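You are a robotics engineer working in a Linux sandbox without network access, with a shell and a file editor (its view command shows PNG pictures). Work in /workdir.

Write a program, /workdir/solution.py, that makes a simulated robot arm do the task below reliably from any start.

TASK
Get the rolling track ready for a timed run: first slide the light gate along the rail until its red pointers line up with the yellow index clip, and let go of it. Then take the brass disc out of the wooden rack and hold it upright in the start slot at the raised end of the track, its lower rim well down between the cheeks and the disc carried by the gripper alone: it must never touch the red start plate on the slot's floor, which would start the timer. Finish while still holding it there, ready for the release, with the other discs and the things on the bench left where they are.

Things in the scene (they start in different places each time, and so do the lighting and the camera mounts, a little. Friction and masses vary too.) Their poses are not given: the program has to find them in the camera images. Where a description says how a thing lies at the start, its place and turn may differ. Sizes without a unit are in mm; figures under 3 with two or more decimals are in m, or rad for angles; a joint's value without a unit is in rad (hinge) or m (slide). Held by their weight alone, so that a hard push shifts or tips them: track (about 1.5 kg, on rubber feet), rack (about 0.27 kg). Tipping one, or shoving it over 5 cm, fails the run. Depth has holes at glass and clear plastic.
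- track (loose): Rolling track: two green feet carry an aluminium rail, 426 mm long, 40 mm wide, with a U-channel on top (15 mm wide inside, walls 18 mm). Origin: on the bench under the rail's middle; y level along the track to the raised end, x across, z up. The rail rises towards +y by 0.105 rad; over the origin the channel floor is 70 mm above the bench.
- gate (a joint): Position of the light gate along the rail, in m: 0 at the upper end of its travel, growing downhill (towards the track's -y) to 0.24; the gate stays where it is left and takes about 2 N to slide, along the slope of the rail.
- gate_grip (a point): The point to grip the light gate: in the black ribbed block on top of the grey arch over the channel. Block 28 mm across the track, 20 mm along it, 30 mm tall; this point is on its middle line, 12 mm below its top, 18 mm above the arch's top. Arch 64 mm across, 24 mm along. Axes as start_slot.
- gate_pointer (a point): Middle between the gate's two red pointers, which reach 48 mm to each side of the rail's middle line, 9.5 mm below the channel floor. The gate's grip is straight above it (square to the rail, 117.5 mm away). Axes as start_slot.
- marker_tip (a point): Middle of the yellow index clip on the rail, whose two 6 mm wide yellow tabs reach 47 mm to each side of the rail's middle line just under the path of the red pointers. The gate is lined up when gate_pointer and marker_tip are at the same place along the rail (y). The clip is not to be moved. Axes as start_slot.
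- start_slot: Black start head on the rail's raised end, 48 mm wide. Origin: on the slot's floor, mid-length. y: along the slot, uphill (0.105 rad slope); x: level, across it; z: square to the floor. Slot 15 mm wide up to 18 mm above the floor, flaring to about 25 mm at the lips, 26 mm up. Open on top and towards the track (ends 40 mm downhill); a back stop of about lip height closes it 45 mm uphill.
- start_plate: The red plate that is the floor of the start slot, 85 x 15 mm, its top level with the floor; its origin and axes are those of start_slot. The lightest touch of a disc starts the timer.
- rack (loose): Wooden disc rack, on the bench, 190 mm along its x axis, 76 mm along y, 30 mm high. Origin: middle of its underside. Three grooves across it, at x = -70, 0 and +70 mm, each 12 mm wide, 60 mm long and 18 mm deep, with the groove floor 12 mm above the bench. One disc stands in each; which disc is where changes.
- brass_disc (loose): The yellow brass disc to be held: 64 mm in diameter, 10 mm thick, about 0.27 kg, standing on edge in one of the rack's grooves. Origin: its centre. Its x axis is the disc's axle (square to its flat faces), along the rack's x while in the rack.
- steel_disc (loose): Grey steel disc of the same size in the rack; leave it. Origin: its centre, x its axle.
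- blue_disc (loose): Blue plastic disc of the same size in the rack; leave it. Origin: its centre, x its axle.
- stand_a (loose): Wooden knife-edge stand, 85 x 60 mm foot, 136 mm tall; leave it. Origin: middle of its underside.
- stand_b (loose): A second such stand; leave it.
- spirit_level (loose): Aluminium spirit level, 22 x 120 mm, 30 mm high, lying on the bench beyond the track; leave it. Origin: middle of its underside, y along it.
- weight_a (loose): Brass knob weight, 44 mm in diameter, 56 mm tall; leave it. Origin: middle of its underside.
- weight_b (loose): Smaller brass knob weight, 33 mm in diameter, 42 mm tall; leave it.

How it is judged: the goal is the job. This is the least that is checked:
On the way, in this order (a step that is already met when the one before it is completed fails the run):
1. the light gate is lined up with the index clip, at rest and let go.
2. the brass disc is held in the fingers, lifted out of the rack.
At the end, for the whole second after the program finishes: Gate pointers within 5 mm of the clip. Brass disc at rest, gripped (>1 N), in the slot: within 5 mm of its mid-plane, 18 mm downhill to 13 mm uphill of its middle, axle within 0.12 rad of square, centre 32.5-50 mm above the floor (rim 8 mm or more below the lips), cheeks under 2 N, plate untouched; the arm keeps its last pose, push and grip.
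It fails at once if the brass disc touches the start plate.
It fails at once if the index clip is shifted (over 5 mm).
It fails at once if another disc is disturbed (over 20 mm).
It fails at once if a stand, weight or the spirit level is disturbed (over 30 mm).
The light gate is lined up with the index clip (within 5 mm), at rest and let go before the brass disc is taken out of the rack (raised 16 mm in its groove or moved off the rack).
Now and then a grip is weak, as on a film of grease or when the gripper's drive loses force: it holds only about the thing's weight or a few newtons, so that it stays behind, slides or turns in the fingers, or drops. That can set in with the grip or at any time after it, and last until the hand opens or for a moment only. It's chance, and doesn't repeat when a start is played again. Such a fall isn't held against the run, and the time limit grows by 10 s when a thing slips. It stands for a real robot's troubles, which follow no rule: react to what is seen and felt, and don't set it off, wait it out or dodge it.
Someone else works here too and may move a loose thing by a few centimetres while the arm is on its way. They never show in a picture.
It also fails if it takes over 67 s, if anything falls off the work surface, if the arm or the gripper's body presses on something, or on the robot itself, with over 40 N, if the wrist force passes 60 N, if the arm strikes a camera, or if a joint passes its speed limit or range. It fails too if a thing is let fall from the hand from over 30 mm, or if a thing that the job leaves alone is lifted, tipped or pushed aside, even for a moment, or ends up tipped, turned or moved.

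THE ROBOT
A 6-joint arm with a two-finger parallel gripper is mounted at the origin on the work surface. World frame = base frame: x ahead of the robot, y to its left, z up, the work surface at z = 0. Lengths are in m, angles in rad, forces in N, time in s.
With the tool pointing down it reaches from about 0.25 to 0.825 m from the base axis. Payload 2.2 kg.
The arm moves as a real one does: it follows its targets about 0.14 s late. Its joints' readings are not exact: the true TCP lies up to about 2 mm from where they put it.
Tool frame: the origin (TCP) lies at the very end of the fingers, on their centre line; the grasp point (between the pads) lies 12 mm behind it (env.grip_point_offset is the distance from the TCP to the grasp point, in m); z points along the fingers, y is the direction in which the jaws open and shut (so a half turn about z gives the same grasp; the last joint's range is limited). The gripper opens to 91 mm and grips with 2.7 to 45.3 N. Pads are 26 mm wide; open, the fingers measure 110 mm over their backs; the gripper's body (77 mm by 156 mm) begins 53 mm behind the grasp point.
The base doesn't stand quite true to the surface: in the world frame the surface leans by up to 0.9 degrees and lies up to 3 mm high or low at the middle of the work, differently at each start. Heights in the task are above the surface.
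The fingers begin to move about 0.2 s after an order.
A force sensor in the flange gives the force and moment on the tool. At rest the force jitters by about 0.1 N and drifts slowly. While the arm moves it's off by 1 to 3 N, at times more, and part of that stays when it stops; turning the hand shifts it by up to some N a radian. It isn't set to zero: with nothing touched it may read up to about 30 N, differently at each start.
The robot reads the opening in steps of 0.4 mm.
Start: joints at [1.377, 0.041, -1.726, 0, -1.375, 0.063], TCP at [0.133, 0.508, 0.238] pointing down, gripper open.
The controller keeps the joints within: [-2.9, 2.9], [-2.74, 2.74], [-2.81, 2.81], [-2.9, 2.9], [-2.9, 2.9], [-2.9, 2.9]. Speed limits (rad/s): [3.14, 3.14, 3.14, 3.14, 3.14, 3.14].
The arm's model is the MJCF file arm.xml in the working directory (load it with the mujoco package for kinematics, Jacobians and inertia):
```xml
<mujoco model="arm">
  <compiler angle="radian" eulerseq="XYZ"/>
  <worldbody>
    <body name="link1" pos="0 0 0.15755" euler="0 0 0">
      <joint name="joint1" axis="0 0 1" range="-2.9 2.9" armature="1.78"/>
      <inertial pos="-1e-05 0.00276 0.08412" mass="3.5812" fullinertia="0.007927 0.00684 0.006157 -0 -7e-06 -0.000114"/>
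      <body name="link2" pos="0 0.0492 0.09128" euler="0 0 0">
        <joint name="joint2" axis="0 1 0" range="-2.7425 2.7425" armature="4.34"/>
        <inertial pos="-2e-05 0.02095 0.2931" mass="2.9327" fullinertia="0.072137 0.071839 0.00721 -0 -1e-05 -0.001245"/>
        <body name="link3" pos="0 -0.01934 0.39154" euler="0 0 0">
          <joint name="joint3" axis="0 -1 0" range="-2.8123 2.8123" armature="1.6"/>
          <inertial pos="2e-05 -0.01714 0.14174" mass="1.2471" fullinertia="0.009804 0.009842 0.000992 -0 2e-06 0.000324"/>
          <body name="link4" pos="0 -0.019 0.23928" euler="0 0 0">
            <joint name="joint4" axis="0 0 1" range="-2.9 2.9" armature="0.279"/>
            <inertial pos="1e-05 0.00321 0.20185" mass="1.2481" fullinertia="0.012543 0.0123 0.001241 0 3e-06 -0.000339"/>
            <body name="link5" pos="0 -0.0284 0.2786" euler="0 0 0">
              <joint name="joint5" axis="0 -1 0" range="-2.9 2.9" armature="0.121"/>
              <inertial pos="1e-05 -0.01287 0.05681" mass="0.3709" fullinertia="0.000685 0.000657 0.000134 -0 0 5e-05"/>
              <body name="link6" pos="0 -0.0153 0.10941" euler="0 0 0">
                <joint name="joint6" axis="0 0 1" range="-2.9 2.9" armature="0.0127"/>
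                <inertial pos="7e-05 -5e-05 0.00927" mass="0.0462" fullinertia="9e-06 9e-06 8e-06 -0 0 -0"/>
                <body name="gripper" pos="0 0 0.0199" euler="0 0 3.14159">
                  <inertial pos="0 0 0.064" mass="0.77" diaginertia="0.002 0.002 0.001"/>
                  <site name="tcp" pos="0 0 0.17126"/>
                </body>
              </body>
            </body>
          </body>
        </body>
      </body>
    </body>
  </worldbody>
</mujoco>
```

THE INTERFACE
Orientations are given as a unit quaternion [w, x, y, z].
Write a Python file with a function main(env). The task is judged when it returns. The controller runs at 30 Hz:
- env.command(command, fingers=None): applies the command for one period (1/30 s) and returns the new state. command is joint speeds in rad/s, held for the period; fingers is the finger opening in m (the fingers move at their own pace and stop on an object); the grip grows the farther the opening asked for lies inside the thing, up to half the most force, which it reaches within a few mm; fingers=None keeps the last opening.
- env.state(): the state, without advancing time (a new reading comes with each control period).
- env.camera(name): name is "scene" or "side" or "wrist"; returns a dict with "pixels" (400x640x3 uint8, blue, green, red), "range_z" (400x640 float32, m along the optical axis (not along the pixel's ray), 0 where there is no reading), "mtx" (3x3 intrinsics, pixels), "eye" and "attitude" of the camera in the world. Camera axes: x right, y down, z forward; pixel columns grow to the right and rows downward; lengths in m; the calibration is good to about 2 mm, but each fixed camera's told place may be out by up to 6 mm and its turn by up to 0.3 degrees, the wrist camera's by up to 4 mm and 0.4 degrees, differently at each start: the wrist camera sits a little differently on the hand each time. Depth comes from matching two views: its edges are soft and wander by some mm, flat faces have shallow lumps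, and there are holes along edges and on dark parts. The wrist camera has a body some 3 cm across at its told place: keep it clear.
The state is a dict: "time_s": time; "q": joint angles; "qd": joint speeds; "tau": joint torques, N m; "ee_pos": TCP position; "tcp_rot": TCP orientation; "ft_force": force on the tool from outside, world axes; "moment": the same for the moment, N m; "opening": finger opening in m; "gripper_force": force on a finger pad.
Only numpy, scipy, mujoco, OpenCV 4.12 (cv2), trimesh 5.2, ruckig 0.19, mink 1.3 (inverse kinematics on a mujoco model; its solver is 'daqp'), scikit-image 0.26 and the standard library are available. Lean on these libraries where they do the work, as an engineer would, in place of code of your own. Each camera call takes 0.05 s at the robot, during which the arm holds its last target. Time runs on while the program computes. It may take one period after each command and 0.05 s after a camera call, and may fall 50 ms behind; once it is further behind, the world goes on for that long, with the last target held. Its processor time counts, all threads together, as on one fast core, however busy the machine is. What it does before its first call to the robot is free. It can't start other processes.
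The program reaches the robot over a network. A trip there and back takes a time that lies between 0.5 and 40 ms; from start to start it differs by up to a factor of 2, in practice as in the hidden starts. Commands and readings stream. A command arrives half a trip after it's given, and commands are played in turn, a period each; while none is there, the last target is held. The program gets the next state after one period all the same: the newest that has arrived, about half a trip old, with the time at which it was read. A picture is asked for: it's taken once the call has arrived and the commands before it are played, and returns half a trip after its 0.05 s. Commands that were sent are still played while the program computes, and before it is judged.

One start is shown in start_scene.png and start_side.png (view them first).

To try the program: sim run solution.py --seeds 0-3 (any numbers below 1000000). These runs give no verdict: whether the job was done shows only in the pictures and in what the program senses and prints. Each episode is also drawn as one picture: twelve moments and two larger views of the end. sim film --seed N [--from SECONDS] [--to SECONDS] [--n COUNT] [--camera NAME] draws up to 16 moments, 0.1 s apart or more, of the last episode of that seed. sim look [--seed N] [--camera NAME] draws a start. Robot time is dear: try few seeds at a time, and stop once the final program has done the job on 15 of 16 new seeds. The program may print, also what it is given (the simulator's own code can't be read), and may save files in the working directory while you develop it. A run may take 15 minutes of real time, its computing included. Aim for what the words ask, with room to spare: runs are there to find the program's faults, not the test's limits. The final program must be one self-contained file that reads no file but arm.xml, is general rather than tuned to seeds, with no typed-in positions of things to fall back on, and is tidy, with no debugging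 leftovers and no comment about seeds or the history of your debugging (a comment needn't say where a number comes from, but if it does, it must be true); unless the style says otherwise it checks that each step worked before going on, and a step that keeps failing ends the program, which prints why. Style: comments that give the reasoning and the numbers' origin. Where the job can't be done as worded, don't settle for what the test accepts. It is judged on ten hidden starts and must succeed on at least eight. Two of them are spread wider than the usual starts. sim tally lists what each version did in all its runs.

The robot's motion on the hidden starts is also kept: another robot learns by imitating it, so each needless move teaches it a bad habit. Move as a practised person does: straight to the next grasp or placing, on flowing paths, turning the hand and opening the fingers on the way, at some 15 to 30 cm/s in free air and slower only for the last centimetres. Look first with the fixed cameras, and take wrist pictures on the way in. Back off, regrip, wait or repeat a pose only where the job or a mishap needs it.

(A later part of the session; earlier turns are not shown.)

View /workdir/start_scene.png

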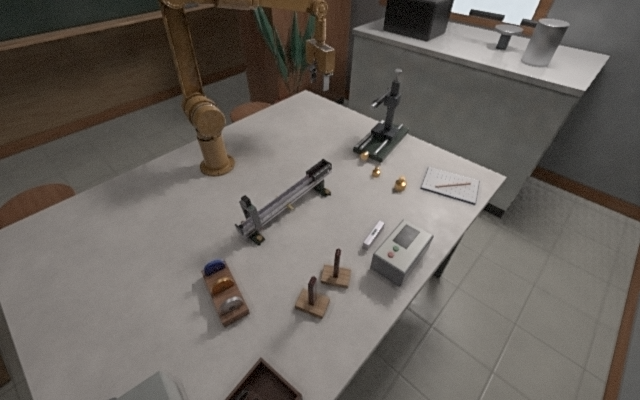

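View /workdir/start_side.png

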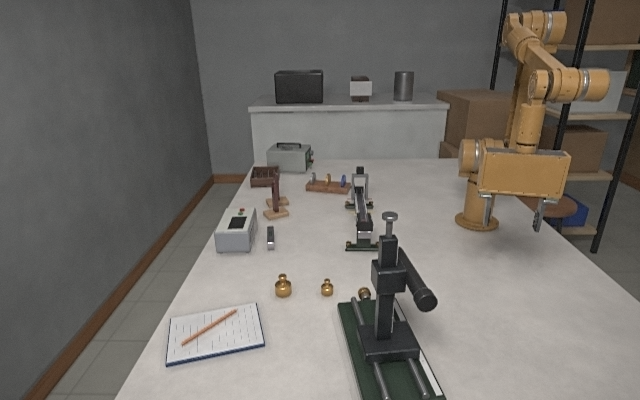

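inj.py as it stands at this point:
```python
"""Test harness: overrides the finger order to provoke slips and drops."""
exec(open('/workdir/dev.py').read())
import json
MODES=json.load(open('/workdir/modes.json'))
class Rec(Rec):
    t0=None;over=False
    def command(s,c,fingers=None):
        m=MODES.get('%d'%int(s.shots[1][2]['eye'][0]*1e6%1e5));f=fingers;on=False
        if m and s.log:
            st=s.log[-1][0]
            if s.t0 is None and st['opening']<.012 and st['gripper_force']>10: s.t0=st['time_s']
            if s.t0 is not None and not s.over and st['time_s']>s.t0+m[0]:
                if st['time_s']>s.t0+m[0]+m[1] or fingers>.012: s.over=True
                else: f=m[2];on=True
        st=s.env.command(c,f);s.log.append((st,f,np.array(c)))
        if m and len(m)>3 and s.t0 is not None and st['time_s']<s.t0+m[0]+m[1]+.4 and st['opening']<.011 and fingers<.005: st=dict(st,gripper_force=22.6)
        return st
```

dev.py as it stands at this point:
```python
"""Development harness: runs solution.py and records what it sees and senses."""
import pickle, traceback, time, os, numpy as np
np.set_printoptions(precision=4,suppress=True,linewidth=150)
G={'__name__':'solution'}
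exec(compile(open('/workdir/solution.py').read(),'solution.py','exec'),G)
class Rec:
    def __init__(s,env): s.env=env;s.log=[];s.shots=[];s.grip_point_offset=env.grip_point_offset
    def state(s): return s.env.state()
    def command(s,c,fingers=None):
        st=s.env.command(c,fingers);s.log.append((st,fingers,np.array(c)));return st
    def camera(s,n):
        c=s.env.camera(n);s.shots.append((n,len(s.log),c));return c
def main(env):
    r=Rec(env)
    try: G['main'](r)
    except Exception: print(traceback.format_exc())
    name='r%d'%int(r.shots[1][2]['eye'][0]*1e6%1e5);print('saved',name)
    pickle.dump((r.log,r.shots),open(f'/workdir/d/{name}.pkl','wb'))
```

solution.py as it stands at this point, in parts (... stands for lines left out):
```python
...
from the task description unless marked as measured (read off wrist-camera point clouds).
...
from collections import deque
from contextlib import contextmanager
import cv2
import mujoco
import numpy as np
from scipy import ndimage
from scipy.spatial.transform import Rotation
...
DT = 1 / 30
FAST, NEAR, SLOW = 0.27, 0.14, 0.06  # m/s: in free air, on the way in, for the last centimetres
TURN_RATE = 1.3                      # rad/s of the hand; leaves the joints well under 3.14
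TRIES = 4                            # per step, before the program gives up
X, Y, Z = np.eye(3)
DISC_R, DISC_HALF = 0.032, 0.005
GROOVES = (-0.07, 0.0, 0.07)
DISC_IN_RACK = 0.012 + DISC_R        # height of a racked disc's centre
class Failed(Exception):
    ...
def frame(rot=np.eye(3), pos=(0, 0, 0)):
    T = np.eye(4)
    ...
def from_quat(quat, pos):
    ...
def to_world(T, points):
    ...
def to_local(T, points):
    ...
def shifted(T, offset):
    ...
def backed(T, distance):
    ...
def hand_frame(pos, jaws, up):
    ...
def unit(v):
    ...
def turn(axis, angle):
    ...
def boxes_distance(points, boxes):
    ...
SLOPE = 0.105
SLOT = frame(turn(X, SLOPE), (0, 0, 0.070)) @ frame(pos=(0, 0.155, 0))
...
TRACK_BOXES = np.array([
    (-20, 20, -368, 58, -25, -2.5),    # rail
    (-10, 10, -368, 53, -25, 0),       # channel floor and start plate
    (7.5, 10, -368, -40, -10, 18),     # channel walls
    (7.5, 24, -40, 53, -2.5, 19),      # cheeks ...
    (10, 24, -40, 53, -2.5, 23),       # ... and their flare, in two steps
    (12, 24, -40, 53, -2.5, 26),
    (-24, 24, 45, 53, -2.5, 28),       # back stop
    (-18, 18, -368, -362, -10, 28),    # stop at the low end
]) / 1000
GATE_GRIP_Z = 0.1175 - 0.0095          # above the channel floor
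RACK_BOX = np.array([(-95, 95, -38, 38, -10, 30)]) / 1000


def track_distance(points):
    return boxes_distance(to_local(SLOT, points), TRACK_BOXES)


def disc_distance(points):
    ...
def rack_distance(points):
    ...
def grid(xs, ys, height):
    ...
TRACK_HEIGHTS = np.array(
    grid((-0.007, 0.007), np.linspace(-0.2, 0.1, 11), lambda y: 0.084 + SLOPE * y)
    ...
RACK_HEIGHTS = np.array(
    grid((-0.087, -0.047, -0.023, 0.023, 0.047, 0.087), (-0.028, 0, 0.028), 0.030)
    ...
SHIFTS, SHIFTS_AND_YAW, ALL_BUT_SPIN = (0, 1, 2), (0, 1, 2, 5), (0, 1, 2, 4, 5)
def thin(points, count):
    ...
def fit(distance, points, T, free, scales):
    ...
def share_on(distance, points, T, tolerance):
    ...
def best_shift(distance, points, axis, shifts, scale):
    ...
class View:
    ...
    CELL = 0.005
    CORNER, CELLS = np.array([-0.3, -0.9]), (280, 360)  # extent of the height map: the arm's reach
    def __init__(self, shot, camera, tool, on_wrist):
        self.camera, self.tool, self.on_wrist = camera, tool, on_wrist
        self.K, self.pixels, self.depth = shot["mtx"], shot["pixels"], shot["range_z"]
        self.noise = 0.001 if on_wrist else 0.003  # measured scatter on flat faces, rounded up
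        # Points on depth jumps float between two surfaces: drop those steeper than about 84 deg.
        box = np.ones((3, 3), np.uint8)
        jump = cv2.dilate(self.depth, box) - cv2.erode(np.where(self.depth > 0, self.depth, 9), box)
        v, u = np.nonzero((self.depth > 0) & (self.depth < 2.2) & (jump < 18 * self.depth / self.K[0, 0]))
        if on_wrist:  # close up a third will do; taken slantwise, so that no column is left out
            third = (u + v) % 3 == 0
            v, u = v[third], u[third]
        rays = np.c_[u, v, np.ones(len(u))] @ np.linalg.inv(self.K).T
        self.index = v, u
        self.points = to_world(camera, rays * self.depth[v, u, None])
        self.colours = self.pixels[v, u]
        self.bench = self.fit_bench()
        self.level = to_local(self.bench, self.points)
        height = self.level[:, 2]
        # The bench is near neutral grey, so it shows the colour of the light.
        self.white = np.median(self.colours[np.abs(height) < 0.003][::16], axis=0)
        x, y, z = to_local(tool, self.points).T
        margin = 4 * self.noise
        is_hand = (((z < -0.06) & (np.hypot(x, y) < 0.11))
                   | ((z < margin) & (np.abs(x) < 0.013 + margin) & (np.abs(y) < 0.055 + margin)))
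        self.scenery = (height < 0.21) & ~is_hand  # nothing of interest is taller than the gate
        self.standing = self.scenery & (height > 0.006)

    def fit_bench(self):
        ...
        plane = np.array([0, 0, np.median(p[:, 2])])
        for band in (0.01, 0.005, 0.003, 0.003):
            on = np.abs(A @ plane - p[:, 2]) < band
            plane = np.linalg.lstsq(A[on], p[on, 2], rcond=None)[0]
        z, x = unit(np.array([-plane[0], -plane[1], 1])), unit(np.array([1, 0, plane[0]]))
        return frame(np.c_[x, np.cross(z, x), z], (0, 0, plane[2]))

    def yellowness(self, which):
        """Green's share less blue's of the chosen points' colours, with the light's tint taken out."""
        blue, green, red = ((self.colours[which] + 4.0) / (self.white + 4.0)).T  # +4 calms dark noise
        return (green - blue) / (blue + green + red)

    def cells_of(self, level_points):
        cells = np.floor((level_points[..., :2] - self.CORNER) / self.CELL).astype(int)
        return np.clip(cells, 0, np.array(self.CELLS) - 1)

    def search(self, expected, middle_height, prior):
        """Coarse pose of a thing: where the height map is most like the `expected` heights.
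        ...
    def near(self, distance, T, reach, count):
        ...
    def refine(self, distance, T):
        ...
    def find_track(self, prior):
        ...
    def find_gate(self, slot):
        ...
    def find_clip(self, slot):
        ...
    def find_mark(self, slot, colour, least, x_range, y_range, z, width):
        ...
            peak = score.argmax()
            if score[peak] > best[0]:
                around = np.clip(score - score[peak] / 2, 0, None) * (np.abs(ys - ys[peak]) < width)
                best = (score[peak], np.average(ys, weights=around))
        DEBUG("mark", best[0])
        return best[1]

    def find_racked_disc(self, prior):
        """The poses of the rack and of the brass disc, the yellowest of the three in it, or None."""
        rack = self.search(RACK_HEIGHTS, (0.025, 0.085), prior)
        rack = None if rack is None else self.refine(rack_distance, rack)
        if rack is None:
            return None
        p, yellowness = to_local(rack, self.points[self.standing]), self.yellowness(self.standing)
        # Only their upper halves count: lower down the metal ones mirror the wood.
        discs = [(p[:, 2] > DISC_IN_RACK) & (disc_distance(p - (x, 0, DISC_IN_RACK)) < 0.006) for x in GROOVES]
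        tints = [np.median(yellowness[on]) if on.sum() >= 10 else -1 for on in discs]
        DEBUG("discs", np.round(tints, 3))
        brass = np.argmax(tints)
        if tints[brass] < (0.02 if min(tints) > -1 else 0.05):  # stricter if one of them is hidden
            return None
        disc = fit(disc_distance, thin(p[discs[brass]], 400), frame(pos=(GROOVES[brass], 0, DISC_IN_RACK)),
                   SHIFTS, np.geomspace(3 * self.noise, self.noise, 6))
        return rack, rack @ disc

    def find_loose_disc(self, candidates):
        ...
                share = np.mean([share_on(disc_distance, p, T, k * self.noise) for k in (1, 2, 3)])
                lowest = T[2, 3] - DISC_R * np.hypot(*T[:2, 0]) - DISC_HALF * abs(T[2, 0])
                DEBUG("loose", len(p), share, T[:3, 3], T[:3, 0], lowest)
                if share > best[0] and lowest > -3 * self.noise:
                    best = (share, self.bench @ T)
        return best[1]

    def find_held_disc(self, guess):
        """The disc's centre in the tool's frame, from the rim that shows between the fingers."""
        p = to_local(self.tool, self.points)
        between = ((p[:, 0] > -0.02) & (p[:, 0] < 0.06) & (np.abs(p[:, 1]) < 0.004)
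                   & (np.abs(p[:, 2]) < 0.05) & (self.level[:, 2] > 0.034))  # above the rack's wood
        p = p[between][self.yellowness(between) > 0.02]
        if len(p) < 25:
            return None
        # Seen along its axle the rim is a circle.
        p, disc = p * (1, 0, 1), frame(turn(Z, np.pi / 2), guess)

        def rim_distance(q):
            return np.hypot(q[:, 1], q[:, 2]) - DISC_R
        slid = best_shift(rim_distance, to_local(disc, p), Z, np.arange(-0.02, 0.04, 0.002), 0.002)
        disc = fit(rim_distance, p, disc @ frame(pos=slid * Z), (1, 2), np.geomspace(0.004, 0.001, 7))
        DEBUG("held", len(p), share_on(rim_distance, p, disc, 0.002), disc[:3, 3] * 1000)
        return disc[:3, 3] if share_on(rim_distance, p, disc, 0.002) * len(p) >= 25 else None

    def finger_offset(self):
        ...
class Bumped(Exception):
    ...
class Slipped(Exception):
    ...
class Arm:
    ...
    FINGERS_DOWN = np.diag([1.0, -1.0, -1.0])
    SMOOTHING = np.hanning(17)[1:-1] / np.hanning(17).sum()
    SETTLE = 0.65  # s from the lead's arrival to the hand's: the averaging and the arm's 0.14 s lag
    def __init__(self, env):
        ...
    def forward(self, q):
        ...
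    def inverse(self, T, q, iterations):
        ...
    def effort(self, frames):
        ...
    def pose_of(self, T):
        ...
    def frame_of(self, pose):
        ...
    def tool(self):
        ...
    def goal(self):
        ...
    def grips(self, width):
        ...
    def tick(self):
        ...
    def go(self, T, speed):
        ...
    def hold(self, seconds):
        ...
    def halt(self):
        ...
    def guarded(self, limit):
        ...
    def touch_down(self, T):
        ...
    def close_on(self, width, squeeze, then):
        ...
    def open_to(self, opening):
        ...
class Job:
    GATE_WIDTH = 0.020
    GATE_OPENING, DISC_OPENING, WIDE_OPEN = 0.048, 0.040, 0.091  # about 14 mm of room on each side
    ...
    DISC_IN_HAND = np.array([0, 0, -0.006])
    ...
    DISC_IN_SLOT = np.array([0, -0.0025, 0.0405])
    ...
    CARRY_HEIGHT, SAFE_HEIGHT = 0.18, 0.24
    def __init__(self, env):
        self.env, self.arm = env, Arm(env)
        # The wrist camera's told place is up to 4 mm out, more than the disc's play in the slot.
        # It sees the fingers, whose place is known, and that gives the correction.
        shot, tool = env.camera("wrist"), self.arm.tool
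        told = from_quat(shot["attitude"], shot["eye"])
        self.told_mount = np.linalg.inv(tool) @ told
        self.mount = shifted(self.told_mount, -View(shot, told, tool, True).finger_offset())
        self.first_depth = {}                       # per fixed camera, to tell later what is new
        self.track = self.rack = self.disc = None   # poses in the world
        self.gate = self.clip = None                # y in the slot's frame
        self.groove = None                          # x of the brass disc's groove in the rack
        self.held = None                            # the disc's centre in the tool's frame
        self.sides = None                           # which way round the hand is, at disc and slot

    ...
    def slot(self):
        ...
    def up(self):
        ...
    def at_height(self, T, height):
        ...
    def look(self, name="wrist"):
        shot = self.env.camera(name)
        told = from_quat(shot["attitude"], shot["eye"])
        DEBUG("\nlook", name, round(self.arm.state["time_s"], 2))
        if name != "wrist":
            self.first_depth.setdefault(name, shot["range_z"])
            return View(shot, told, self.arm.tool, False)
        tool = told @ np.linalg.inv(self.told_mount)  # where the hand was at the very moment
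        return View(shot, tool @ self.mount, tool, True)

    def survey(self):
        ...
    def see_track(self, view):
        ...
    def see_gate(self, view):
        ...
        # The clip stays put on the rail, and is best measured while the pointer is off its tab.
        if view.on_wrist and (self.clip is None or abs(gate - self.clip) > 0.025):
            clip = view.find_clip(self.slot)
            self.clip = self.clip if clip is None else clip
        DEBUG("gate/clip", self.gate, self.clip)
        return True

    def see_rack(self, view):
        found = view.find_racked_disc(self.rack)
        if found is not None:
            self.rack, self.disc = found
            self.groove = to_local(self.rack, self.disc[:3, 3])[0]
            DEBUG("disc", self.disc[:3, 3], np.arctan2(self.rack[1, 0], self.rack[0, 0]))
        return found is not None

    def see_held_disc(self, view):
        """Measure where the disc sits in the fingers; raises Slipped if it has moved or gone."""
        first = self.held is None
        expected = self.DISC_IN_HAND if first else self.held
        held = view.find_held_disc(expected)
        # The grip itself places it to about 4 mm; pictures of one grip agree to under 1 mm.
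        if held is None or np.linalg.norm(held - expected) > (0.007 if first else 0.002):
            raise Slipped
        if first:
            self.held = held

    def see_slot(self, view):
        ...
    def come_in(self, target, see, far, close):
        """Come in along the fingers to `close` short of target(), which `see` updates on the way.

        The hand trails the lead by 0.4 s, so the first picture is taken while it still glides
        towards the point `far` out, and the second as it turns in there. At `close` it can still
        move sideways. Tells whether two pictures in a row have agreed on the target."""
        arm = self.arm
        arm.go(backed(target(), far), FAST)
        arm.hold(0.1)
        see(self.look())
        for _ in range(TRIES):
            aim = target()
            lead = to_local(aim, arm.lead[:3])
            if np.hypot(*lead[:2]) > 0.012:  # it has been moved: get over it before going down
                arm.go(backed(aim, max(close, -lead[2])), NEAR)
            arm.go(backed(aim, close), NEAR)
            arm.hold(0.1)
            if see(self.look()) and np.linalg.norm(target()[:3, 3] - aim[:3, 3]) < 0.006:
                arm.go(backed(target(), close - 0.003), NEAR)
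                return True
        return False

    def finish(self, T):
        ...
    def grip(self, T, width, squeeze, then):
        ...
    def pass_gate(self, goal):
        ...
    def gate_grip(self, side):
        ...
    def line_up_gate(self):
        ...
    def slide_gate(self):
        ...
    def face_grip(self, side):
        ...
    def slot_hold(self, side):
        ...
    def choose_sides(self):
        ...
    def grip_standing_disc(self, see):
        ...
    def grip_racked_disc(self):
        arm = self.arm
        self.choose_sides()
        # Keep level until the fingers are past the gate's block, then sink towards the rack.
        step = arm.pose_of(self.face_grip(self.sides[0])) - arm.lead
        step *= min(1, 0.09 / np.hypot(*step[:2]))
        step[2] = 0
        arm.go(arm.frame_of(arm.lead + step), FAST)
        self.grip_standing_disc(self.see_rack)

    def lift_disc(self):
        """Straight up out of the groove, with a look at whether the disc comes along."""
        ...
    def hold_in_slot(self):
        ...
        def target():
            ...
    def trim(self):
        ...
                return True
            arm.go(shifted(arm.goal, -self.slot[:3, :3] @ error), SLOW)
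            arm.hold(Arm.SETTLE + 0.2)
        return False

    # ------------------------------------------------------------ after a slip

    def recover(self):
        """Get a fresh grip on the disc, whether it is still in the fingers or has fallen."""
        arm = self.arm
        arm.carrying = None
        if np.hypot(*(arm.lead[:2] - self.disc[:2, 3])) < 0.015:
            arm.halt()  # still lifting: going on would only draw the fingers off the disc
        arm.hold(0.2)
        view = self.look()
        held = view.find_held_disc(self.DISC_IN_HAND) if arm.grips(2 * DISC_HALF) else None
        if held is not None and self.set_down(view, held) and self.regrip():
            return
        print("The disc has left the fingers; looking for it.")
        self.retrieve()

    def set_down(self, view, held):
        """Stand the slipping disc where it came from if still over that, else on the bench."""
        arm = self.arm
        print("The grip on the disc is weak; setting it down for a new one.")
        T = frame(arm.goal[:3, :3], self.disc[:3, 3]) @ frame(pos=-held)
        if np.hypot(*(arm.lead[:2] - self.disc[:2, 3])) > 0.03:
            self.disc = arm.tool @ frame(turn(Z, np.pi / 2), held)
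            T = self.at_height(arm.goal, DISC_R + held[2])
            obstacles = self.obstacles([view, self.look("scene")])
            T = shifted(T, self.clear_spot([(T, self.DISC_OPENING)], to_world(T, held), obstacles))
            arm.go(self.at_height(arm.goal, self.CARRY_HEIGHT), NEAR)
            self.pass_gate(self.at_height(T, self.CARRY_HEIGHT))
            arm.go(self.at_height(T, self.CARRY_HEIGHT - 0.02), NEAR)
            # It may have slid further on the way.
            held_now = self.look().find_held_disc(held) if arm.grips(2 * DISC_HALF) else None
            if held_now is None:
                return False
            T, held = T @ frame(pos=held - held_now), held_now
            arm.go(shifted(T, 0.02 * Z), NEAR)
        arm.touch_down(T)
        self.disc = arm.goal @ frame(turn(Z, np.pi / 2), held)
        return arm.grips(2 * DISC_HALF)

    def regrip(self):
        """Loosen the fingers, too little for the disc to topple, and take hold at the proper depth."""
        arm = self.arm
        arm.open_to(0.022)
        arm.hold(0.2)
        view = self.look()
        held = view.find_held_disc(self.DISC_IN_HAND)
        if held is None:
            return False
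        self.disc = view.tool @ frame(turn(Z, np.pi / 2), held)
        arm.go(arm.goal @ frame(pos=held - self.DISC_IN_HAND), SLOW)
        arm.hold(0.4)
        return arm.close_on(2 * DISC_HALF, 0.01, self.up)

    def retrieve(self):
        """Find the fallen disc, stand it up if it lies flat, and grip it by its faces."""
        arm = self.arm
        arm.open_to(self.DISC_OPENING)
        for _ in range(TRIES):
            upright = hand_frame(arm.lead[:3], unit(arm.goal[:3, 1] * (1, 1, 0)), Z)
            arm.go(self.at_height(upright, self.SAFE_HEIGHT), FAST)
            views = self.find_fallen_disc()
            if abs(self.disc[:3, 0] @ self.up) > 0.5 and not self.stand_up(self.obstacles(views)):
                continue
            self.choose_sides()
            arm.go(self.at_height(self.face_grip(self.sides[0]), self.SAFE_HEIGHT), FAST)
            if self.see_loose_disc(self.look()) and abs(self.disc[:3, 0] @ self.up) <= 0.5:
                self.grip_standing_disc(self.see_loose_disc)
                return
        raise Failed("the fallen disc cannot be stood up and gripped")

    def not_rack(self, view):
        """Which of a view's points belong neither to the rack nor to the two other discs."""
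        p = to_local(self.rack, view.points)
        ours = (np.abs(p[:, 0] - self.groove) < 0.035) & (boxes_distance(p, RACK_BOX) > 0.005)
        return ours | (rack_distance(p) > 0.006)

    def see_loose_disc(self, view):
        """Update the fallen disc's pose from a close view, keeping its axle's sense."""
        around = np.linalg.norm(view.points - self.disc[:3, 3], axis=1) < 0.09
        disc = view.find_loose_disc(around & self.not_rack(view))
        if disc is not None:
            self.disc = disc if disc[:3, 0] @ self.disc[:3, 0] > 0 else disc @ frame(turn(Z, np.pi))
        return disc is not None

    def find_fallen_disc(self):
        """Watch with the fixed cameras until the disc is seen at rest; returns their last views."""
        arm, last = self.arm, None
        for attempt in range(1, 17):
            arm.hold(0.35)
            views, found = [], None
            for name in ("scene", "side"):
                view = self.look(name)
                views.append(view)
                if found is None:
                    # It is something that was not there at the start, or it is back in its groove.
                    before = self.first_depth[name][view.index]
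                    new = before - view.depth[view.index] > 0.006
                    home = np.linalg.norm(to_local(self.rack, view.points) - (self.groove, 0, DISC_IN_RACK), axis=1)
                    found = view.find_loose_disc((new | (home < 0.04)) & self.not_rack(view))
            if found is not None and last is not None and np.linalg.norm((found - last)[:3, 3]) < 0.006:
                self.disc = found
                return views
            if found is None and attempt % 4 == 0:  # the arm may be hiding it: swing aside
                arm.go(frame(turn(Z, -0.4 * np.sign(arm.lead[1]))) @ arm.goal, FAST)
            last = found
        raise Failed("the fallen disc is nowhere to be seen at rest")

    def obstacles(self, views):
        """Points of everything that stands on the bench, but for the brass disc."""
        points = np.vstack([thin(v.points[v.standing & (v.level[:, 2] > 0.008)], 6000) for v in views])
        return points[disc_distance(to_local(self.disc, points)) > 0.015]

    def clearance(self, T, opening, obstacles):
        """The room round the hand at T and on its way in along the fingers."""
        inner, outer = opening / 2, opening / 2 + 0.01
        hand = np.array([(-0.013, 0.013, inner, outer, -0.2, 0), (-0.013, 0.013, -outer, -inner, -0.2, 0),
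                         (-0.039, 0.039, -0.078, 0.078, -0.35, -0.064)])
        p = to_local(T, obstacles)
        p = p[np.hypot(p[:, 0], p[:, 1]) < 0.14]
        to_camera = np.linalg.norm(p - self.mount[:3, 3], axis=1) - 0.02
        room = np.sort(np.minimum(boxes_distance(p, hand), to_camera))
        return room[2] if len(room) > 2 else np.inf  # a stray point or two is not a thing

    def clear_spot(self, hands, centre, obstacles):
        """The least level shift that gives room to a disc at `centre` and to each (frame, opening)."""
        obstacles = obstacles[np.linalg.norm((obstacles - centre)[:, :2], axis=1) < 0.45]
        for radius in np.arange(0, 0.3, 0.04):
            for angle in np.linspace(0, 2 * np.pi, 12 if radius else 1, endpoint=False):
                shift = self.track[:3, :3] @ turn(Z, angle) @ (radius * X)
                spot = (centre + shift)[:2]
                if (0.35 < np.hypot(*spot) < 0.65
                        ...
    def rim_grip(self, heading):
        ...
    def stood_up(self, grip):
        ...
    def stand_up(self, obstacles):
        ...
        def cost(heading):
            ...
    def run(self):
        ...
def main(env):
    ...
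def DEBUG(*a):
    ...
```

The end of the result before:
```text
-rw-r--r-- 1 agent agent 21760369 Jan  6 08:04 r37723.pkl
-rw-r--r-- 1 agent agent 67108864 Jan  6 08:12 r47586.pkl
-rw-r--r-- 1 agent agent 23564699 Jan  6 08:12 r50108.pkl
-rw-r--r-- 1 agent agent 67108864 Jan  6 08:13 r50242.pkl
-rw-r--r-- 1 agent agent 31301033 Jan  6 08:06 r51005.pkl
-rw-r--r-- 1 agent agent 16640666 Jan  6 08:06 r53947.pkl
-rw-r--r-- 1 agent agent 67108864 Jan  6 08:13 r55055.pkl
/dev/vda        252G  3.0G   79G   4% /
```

```bash
cd /workdir; python - <<'E'
s=open('solution.py').read()
def rep(a,b,cnt=1):
    global s
    assert s.count(a)>=1,a
    s=s.replace(a,b)
def between(a,b,new):
    global s
    i=s.index(a);j=s.index(b,i);s=s[:i]+new+s[j:]
rep('''        if on_wrist:  # close up a third will do; taken slantwise, so that no column is left out
            third = (u + v) % 3 == 0
            v, u = v[third], u[third]
''','''        self.skip = 3 if on_wrist else 1  # close up a third will do; slantwise, to miss no column
        used = (u + v) % self.skip == 0
        v, u = v[used], u[used]
''')
between('    def yellowness(','    def cells_of','''    def yellowness(self, colours):
        """Green's share less blue's, with the light's tint taken out.

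        Measured on the discs: 0.06 to 0.13 for brass, up to 0.05 for steel, negative for blue."""
        blue, green, red = ((colours + 4.0) / (self.white + 4.0)).T  # the 4 calms dark pixels' noise
        return (green - blue) / (blue + green + red)

''')
between('    def find_racked_disc(','    def find_held_disc','''    def find_racked_disc(self, prior, groove):
        """The poses of the rack and of the brass disc in it (None for what is not seen).

        Unless its groove is given, the brass disc is the yellowest of the three."""
        rack = self.search(RACK_HEIGHTS, (0.025, 0.085), prior)
        rack = None if rack is None else self.refine(rack_distance, rack)
        if rack is None:
            return None, None
        p, colours = to_local(rack, self.points[self.standing]), self.colours[self.standing]
        # Only the discs' upper halves count: lower down the metal ones mirror the wood.
        discs = {x: (p[:, 2] > DISC_IN_RACK) & (disc_distance(p - (x, 0, DISC_IN_RACK)) < 0.006)
                 for x in (GROOVES if groove is None else [groove])}
        tints = {x: np.median(self.yellowness(colours[on])) for x, on in discs.items() if on.sum() >= 10}
        DEBUG("discs", np.round(list(tints.values()), 3))
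        x = max(tints, key=tints.get, default=None)
        if x is None or tints[x] < (0.02 if len(tints) == len(discs) else 0.055):  # the brass may be hidden
            return rack, None
        points = thin(p[discs[x]], 400)
        disc = fit(disc_distance, points, frame(pos=(x, 0, DISC_IN_RACK)), SHIFTS,
                   np.geomspace(3 * self.noise, self.noise, 6))
        return rack, (rack @ disc if share_on(disc_distance, points, disc, 2.5 * self.noise) > 0.7 else None)

    def find_loose_disc(self, candidates):
        """The pose of the brass disc, however it lies, among the candidate points; or None."""
        candidates = candidates & self.standing
        level = self.level[candidates][self.yellowness(self.colours[candidates]) > 0.025]
        cells = tuple(self.cells_of(level).T)
        taken = np.zeros(self.CELLS, bool)
        taken[cells] = True
        blobs = ndimage.label(ndimage.binary_dilation(taken))[0][cells]
        fits = [self.fit_loose_disc(level[blobs == blob]) for blob in np.flatnonzero(np.bincount(blobs) >= 25)]
        share, T = max(fits, key=lambda found: found[0], default=(0, None))
        return self.bench @ T if share > 0.75 else None

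    def fit_loose_disc(self, blob):
        """How well the disc explains a blob of points (0 to 1), and at which pose over the bench."""
        p = thin(blob, 400)
        middle = p.mean(axis=0)
        axes = np.linalg.svd(p - middle, full_matrices=False)[2]
        best = (0, None)
        if not 0.045 < np.ptp(np.percentile(p @ axes[0], (1, 99))) < 0.08:  # not the disc's size
            return best
        # It lies or leans, showing a face, or it stands, showing perhaps no more than its rim.
        to_eye = to_local(self.bench, self.camera[:3, 3]) - middle
        face = axes[2] * np.sign(axes[2] @ to_eye)
        along = np.linalg.svd((p - middle) * (1, 1, 0), full_matrices=False)[2][0]
        starts = ((Z, middle - DISC_HALF * Z), (face, middle - DISC_HALF * face),
                  (np.cross(along, Z), np.r_[middle[:2], np.percentile(p[:, 2], 98) - DISC_R]))
        for axle, centre in starts:
            T = frame(Rotation.align_vectors([axle], [X])[0].as_matrix(), centre)
            T = fit(disc_distance, p, T, ALL_BUT_SPIN, np.geomspace(0.008, self.noise, 8))
            share = np.mean([share_on(disc_distance, p, T, k * self.noise) for k in (1, 2, 3)])
            # A real disc is above the bench, and fills a fair part of the pixels it should cover.
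            lowest = T[2, 3] - DISC_R * np.hypot(*T[:2, 0]) - DISC_HALF * abs(T[2, 0])
            facing = abs(T[:3, 0] @ unit(to_eye))
            area = np.pi * DISC_R ** 2 * facing + 4 * DISC_R * DISC_HALF * np.sqrt(1 - facing ** 2)
            filled = len(blob) * self.skip / (area * self.K[0, 0] ** 2 / (to_eye @ to_eye))
            if share > best[0] and lowest > -3 * self.noise and filled > 0.33:
                best = (share, T)
        if best[0]: DEBUG("loose", len(blob), best[0], best[1][:3, 3], best[1][:3, 0])
        return best

''')
rep("self.yellowness(between)","self.yellowness(self.colours[between])")
rep("self.first_depth = {}                       # per fixed camera, to tell later what is new","self.first_pixels = {}                      # per fixed camera, to tell later what is new")
rep('''self.first_depth.setdefault(name, shot["range_z"])''','''self.first_pixels.setdefault(name, shot["pixels"])''')
rep("# x of the brass disc's groove in the rack","# x of the brass disc's groove, once gripped there")
between('    def see_rack(','    def see_held_disc','''    def see_rack(self, view):
        rack, disc = view.find_racked_disc(self.rack, self.groove)
        if rack is not None and (disc is not None or self.rack is not None):
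            self.rack = rack
        if disc is not None:
            self.disc = disc
            DEBUG("disc", self.disc[:3, 3], np.arctan2(self.rack[1, 0], self.rack[0, 0]))
        return disc is not None

''')
rep('''        arm.go(backed(target(), far), FAST)
''','''        lead = to_local(target(), arm.lead[:3])
        if np.hypot(*lead[:2]) < 0.02:  # already over it, as for a second try
            far = np.clip(-lead[2], close, far)
        arm.go(backed(target(), far), FAST)
''')
rep('''        self.grip_standing_disc(self.see_rack)

''','''        self.grip_standing_disc(self.see_rack)
        self.groove = min(GROOVES, key=lambda x: abs(x - to_local(self.rack, self.disc[:3, 3])[0]))

''')
between('    def recover(','    def regrip','''    def recover(self):
        """Get a fresh grip on the disc, whether it is still in the fingers or not."""
        arm = self.arm
        arm.carrying = None
        lifting = np.hypot(*(arm.tool[:2, 3] - self.disc[:2, 3])) < 0.012
        if lifting:
            arm.halt()  # going on would only draw the fingers off the disc
        arm.hold(0.2)
        view = self.look()
        held = view.find_held_disc(self.DISC_IN_HAND) if arm.grips(2 * DISC_HALF) else None
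        if held is not None:
            print("The grip on the disc is weak; setting it down for a new one.")
            if (self.put_back(held) if lifting else self.set_down(view, held)) and self.regrip():
                return
        print("The disc has left the fingers; looking for it.")
        self.retrieve()

    def put_back(self, held):
        """Lower the disc straight back to where it stood, unless it has stayed there anyway."""
        arm = self.arm
        if (to_world(arm.tool, held) - self.disc[:3, 3]) @ self.up > 0.003:
            arm.touch_down(frame(arm.goal[:3, :3], self.disc[:3, 3]) @ frame(pos=-held))
        return arm.grips(2 * DISC_HALF)

    def set_down(self, view, held):
        """Stand the slipping disc on the nearest clear spot of the bench."""
        arm = self.arm
        self.disc = view.tool @ frame(turn(Z, np.pi / 2), held)
        T = self.at_height(arm.goal, DISC_R + held[2])
        obstacles = self.obstacles([view, self.look("scene")])
        T = shifted(T, self.clear_spot([(T, self.DISC_OPENING)], to_world(T, held), obstacles))
        arm.go(self.at_height(arm.goal, self.CARRY_HEIGHT), NEAR)
        self.pass_gate(self.at_height(T, self.CARRY_HEIGHT))
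        arm.go(self.at_height(T, self.CARRY_HEIGHT), NEAR)
        arm.go(shifted(T, 0.06 * Z), NEAR)
        # It may have slid further on the way.
        now = self.look().find_held_disc(held) if arm.grips(2 * DISC_HALF) else None
        if now is None:
            return False
        T = T @ frame(pos=held - now)
        arm.go(shifted(T, 0.02 * Z), NEAR)
        arm.touch_down(T)
        return arm.grips(2 * DISC_HALF)

''')
between('    def retrieve(','    def obstacles','''    def retrieve(self):
        """Find the disc, stand it up if it lies flat, and grip it by its faces."""
        arm = self.arm
        arm.open_to(self.DISC_OPENING)
        for _ in range(TRIES):
            # Most often it has stayed in its groove, or has dropped back into it.
            if self.see_rack(self.look()):
                self.grip_standing_disc(self.see_rack)
                return
            upright = hand_frame(arm.lead[:3], unit(arm.goal[:3, 1] * (1, 1, 0)), Z)
            arm.go(self.at_height(upright, self.SAFE_HEIGHT), FAST)
            views = self.find_fallen_disc()
            if self.lies_flat and not self.stand_up(self.obstacles(views)):
                continue
            self.choose_sides()
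            arm.go(self.at_height(self.face_grip(self.sides[0]), self.SAFE_HEIGHT), FAST)
            arm.hold(0.2)
            if self.see_loose_disc(self.look()) and not self.lies_flat:
                self.grip_standing_disc(self.see_loose_disc)
                return
        raise Failed("the fallen disc cannot be stood up and gripped")

    @property
    def lies_flat(self):
        """Whether the disc leans by more than 30 degrees, too far for a grip on its faces."""
        return abs(self.disc[:3, 0] @ self.up) > 0.5

    def unexplained(self, view):
        """Which of a view's points belong neither to track and gate nor to the rack and its discs."""
        world = view.points[view.standing]
        p, margin = to_local(self.rack, world), 0.003 + view.noise
        rack = np.where(np.abs(p[:, 0] - self.groove) < 0.035, boxes_distance(p, RACK_BOX), rack_distance(p))
        p = to_local(self.slot, world)
        rest = np.minimum(boxes_distance(p, TRACK_BOXES), boxes_distance(p - self.gate * Y, GATE_BOX))
        mask = view.standing.copy()
        mask[view.standing] = np.minimum(rack, rest) > margin
        return mask

    def see_loose_disc(self, view):
        """Update the fallen disc's pose from a close view, keeping its axle's sense."""
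        around = np.linalg.norm(view.points - self.disc[:3, 3], axis=1) < 0.12
        disc = view.find_loose_disc(around & self.unexplained(view))
        if disc is not None:
            self.disc = disc if disc[:3, 0] @ self.disc[:3, 0] > 0 else disc @ frame(turn(Z, np.pi))
        return disc is not None

    def find_fallen_disc(self):
        """Watch until the disc is seen at rest, as it may roll on; returns the last views."""
        arm, last = self.arm, None
        for attempt in range(1, 21):
            arm.hold(0.3)
            views, found = [], None
            for name in ("wrist", "scene", "side"):
                if found is not None and name == "side":
                    break
                view = self.look(name)
                views.append(view)
                if found is None:
                    candidates = self.unexplained(view)
                    if not view.on_wrist:  # from afar shape says little: it must also be new there
                        before = self.first_pixels[name][view.index]
                        candidates &= view.yellowness(view.colours) - view.yellowness(before) > 0.025
                    found = view.find_loose_disc(candidates)
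            if found is not None and last is not None and np.linalg.norm((found - last)[:3, 3]) < 0.007:
                self.disc = found
                return views
            if found is None and attempt % 3 == 0:  # hidden: sweep the wrist camera over the bench
                arm.go(frame(turn(Z, 0.45 if attempt in (3, 15, 18) else -0.45)) @ arm.goal, FAST)
                arm.hold(0.3)
            last = found
        raise Failed("the fallen disc is nowhere to be seen at rest")

''')
rep("RACK_BOX = np","GATE_BOX = np.array([(-32, 32, -12, 12, -20, 120)]) / 1000  # round arch and block\nRACK_BOX = np")
open('solution.py','w').write(s)
t=open('dev.py').read()
t=t.replace("pickle.dump((r.log,r.shots)","pickle.dump((r.log,r.shots if len(r.shots)<36 else r.shots[:2]+r.shots[-33:])")
open('dev.py','w').write(t)
E
grep -n "sweep" -B3 -A4 solution.py
```

```text
1033-            if found is not None and last is not None and np.linalg.norm((found - last)[:3, 3]) < 0.007:
1034-                self.disc = found
1035-                return views
1036:            if found is None and attempt % 3 == 0:  # hidden: sweep the wrist camera over the bench
1037-                arm.go(frame(turn(Z, 0.45 if attempt in (3, 15, 18) else -0.45)) @ arm.goal, FAST)
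1038-                arm.hold(0.3)
1039-            last = found
1040-        raise Failed("the fallen disc is nowhere to be seen at rest")
```

```bash
cd /workdir; python - <<'E'
s=open('solution.py').read()
s=s.replace('''            if found is None and attempt % 3 == 0:  # hidden: sweep the wrist camera over the bench
                arm.go(frame(turn(Z, 0.45 if attempt in (3, 15, 18) else -0.45)) @ arm.goal, FAST)
                arm.hold(0.3)
''','''            if found is None and attempt % 3 == 0 and lookouts:  # hidden: look from somewhere else
                arm.go(self.at_height(frame(arm.goal[:3, :3], lookouts.pop(0)), self.SAFE_HEIGHT), FAST)
                arm.hold(0.3)
''').replace('''        arm, last = self.arm, None
        for attempt in range(1, 21):''','''        arm, last = self.arm, None
        lookouts = [0.8 * T[:3, 3] for T in (self.slot, self.track, self.rack)]  # on the robot's side
        for attempt in range(1, 19):''')
open('solution.py','w').write(s)
E
echo '{"47586":[1.05,0.3,0.014],"50242":[-0.1,9,0.00999,1],"55055":[2.0,0.3,0.014],"50108":[1.3,9,0.00993]}' > modes.json
sim run inj.py --seeds 17,21,22,26 2>&1 | grep -v -e 'gate/clip' -e '^ *$' -e '| $^' | cut -c1-300
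```

```text
seed 17: ran (28.87 s, 0.06 s of it while the program computed)
  peaks (forces smoothed over 0.04 s; joint_speed as a share of its limit): {'wrist_N': 7.5, 'joint_speed': 0.34}
  printed:
    look side 0.0 | 
    look wrist 8.59 | discs [ 0.037 -0.109  0.081] | disc [ 0.5751 -0.2713  0.0447] 0.1298 | 
    look wrist 9.14 | discs [ 0.025 -0.104  0.084] | disc [ 0.5766 -0.2715  0.0451] 0.1221 | 
    look wrist 11.06 | held 619 0.9984 [-0.7756  0.     -4.8106] | 
    look wrist 11.98 | The disc has left the fingers; looking for it.
    look wrist 12.4 | discs [] | 
    look wrist 12.98 | 
    look scene 12.98 | loose 84 0.9683 [0.4624 0.1169 0.0328] [0.921  0.3891 0.0198] | 
    look wrist 13.39 | 
    look scene 13.39 | loose 68 0.9657 [0.4255 0.2062 0.0303] [0.8991 0.4333 0.0626] | 
    look wrist 13.79 | 
    look scene 13.79 | loose 62 0.9462 [0.4036 0.2708 0.0283] [-0.9653 -0.2582 -0.0403] | 
    look wrist 14.2 | 
    look scene 14.2 | loose 47 0.9716 [0.3787 0.3304 0.0335] [ 0.9572  0.2655 -0.1151] | 
    look wrist 14.6 | 
    look scene 14.6 | 
    look side 14.6 | 
    look wrist 15.06 | 
    look scene 15.06 | loose 42 0.9683 [0.345  0.4244 0.0417] [0.9422 0.3153 0.1132] | 
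    look wrist 15.47 | 
    look scene 15.47 | loose 44 0.9242 [0.3352 0.4506 0.0366] [ 0.9796  0.1607 -0.1209] | 
    look wrist 15.87 | 
    look scene 15.87 | 
    look side 15.87 | 
    look wrist 16.32 | 
    look scene 16.32 | loose 37 0.9279 [0.3201 0.5014 0.0348] [-0.703  -0.6497  0.2893] | 
    look wrist 16.73 | 
    look scene 16.73 | loose 35 0.9429 [0.3082 0.5198 0.0333] [0.8689 0.4557 0.193 ] | 
    look wrist 17.13 | 
    look scene 17.13 | loose 38 0.9737 [0.3026 0.5339 0.0326] [0.9193 0.3505 0.1788] | 
    look wrist 17.54 | 
    look scene 17.54 | loose 37 0.9189 [0.3036 0.5376 0.0377] [-0.7366 -0.6197  0.2708] | loose 48 0.6944 [ 0.8073 -0.4757  0.0247] [ 0.5719 -0.8194 -0.0383] | 
    look wrist 20.57 | loose 112 0.9286 [0.2944 0.5471 0.0315] [-0.932  -0.3618  0.0213] | 
    look wrist 21.1 | loose 144 0.9537 [0.2961 0.5468 0.0315] [-0.9401 -0.3383 -0.0428] | 
    look wrist 21.68 | loose 265 0.9698 [0.2956 0.5461 0.0315] [ 0.9315  0.3628 -0.0269] | 
    look wrist 23.67 | held 625 1.0 [ 0.7941 -0.     -4.4676] | 
    look wrist 26.02 | held 630 0.9952 [ 0.8153 -0.     -4.4599] | slot [0.6731 0.2063 0.0938] -0.0555 | 
    look wrist 26.41 | held 633 0.9984 [ 0.8416 -0.     -4.393 ] | slot [0.6735 0.2069 0.0947] -0.0557 | 
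    look wrist 27.52 | held 633 1.0 [ 0.8815 -0.     -4.4461] | slot [0.674  0.2058 0.0945] -0.0572 | error [0.1765 0.9909 1.2899] | Done: the gate is at the clip and the brass disc is held in the start slot.
    saved r47586
seed 21: ran (18.9 s, 0.06 s of it while the program computed)
  peaks (forces smoothed over 0.04 s; joint_speed as a share of its limit): {'wrist_N': 11.91, 'joint_speed': 0.24}
  printed:
    look side 0.0 | 
    look wrist 7.98 | discs [ 0.077 -0.007 -0.128] | disc [ 0.6261 -0.1622  0.0479] -2.941 | 
    look wrist 8.57 | discs [ 0.077 -0.006 -0.133] | disc [ 0.626  -0.1622  0.048 ] -2.9416 | 
    look wrist 10.48 | held 407 0.9975 [ 0.0937 -0.     17.526 ] | 
    look wrist 10.73 | held 129 0.9845 [-1.1908  0.     32.4126] | The grip on the disc is weak; setting it down for a new one.
    look wrist 11.22 | The disc has left the fingers; looking for it.
    look wrist 11.51 | discs [0.084] | disc [ 0.6227 -0.1637  0.0481] -2.9424 | 
    look wrist 11.76 | discs [0.083] | disc [ 0.6168 -0.1649  0.0484] -2.9414 | 
    look wrist 11.94 | discs [0.082] | disc [ 0.6175 -0.1647  0.0481] -2.9416 | 
    look wrist 13.89 | held 627 0.9984 [-0.4138  0.     -4.9792] | 
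    look wrist 16.07 | held 631 0.9984 [-0.4166  0.     -5.02  ] | slot [0.5023 0.2994 0.0905] -0.1593 | 
    look wrist 16.43 | held 626 0.9968 [-0.3594  0.     -4.9667] | slot [0.5024 0.3004 0.0901] -0.1598 | 
    look wrist 17.55 | held 641 0.9984 [-0.3744  0.     -5.0337] | slot [0.5038 0.2996 0.09  ] -0.1806 | error [-0.9012  1.0266  1.0237] | Done: the gate is at the clip and the brass disc is held in the start slot.
    saved r50242
seed 22: ran (20.62 s, 0.06 s of it while the program computed)
  peaks (forces smoothed over 0.04 s; joint_speed as a share of its limit): {'wrist_N': 14.45, 'joint_speed': 0.26}
  printed:
    look side 0.0 | 
    look wrist 8.39 | discs [ 0.077 -0.13   0.029] | disc [ 0.6129 -0.2014  0.0425] -2.5187 | 
    look wrist 8.94 | discs [ 0.081 -0.126  0.013] | disc [ 0.6127 -0.2013  0.0429] -2.5197 | 
    look wrist 10.76 | held 621 0.9984 [-0.4679  0.     -3.3867] | The grip on the disc is weak; setting it down for a new one.
    look wrist 11.25 | held 519 0.9942 [-2.0883  0.     -0.1206] | 
    look wrist 12.77 | The disc has left the fingers; looking for it.
    look wrist 13.12 | discs [0.092] | disc [ 0.6131 -0.2006  0.043 ] -2.5174 | 
    look wrist 13.47 | discs [0.09] | disc [ 0.6131 -0.2008  0.0429] -2.5165 | 
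    look wrist 13.66 | discs [0.09] | disc [ 0.6134 -0.2006  0.0429] -2.5192 | 
    look wrist 15.61 | held 639 1.0 [-0.6455  0.     -4.6322] | 
    look wrist 17.79 | held 623 0.9984 [-0.6709  0.     -4.6443] | slot [0.6304 0.2452 0.0845] 0.0681 | 
    look wrist 18.18 | held 630 0.9984 [-0.6528  0.     -4.7228] | slot [0.631  0.2443 0.0842] 0.0649 | 
    look wrist 19.27 | held 638 0.9969 [-0.6083  0.     -4.7077] | slot [0.6313 0.2444 0.0843] 0.066 | error [0.3741 0.3001 1.0409] | Done: the gate is at the clip and the brass disc is held in the start slot.
    saved r55055
seed 26: ran (22.75 s, 0.06 s of it while the program computed)
  peaks (forces smoothed over 0.04 s; joint_speed as a share of its limit): {'wrist_N': 9.89, 'joint_speed': 0.23}
  printed:
    look side 0.0 | 
    look wrist 8.42 | discs [ 0.02  -0.11   0.084] | disc [ 0.6619 -0.2792  0.0444] -0.0535 | 
    look wrist 8.97 | discs [ 0.01  -0.104  0.086] | disc [ 0.6621 -0.2794  0.0452] -0.056 | 
    look wrist 10.92 | held 635 0.9984 [ 0.2573 -0.     -4.7482] | 
    look wrist 12.18 | held 634 1.0 [ 0.2845 -0.     -4.7317] | The grip on the disc is weak; setting it down for a new one.
    look scene 12.18 | 
    look wrist 13.84 | held 633 1.0 [ 0.2109 -0.     -4.7332] | 
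    look wrist 16.02 | held 642 1.0 [ 0.3043 -0.     -5.2904] | 
    look wrist 17.44 | held 644 1.0 [ 0.1181 -0.     -5.1522] | 
    look wrist 19.89 | held 646 1.0 [ 0.2238 -0.     -5.0852] | slot [0.5494 0.3538 0.0863] 0.0803 | 
    look wrist 20.28 | held 635 0.9984 [ 0.1838 -0.     -5.1152] | slot [0.5495 0.3537 0.0858] 0.0783 | 
    look wrist 21.4 | held 643 0.9984 [ 0.2214 -0.     -5.0979] | slot [0.5496 0.3531 0.0856] 0.0777 | error [0.5506 0.9895 1.1274] | Done: the gate is at the clip and the brass disc is held in the start slot.
    saved r50108
seed 17 drawn, picture: /workdir/pics/film_49_17.png
seed 21 drawn, picture: /workdir/pics/film_49_21.png
seed 22 drawn, picture: /workdir/pics/film_49_22.png
seed 26 drawn, picture: /workdir/pics/film_49_26.png
4 run
```

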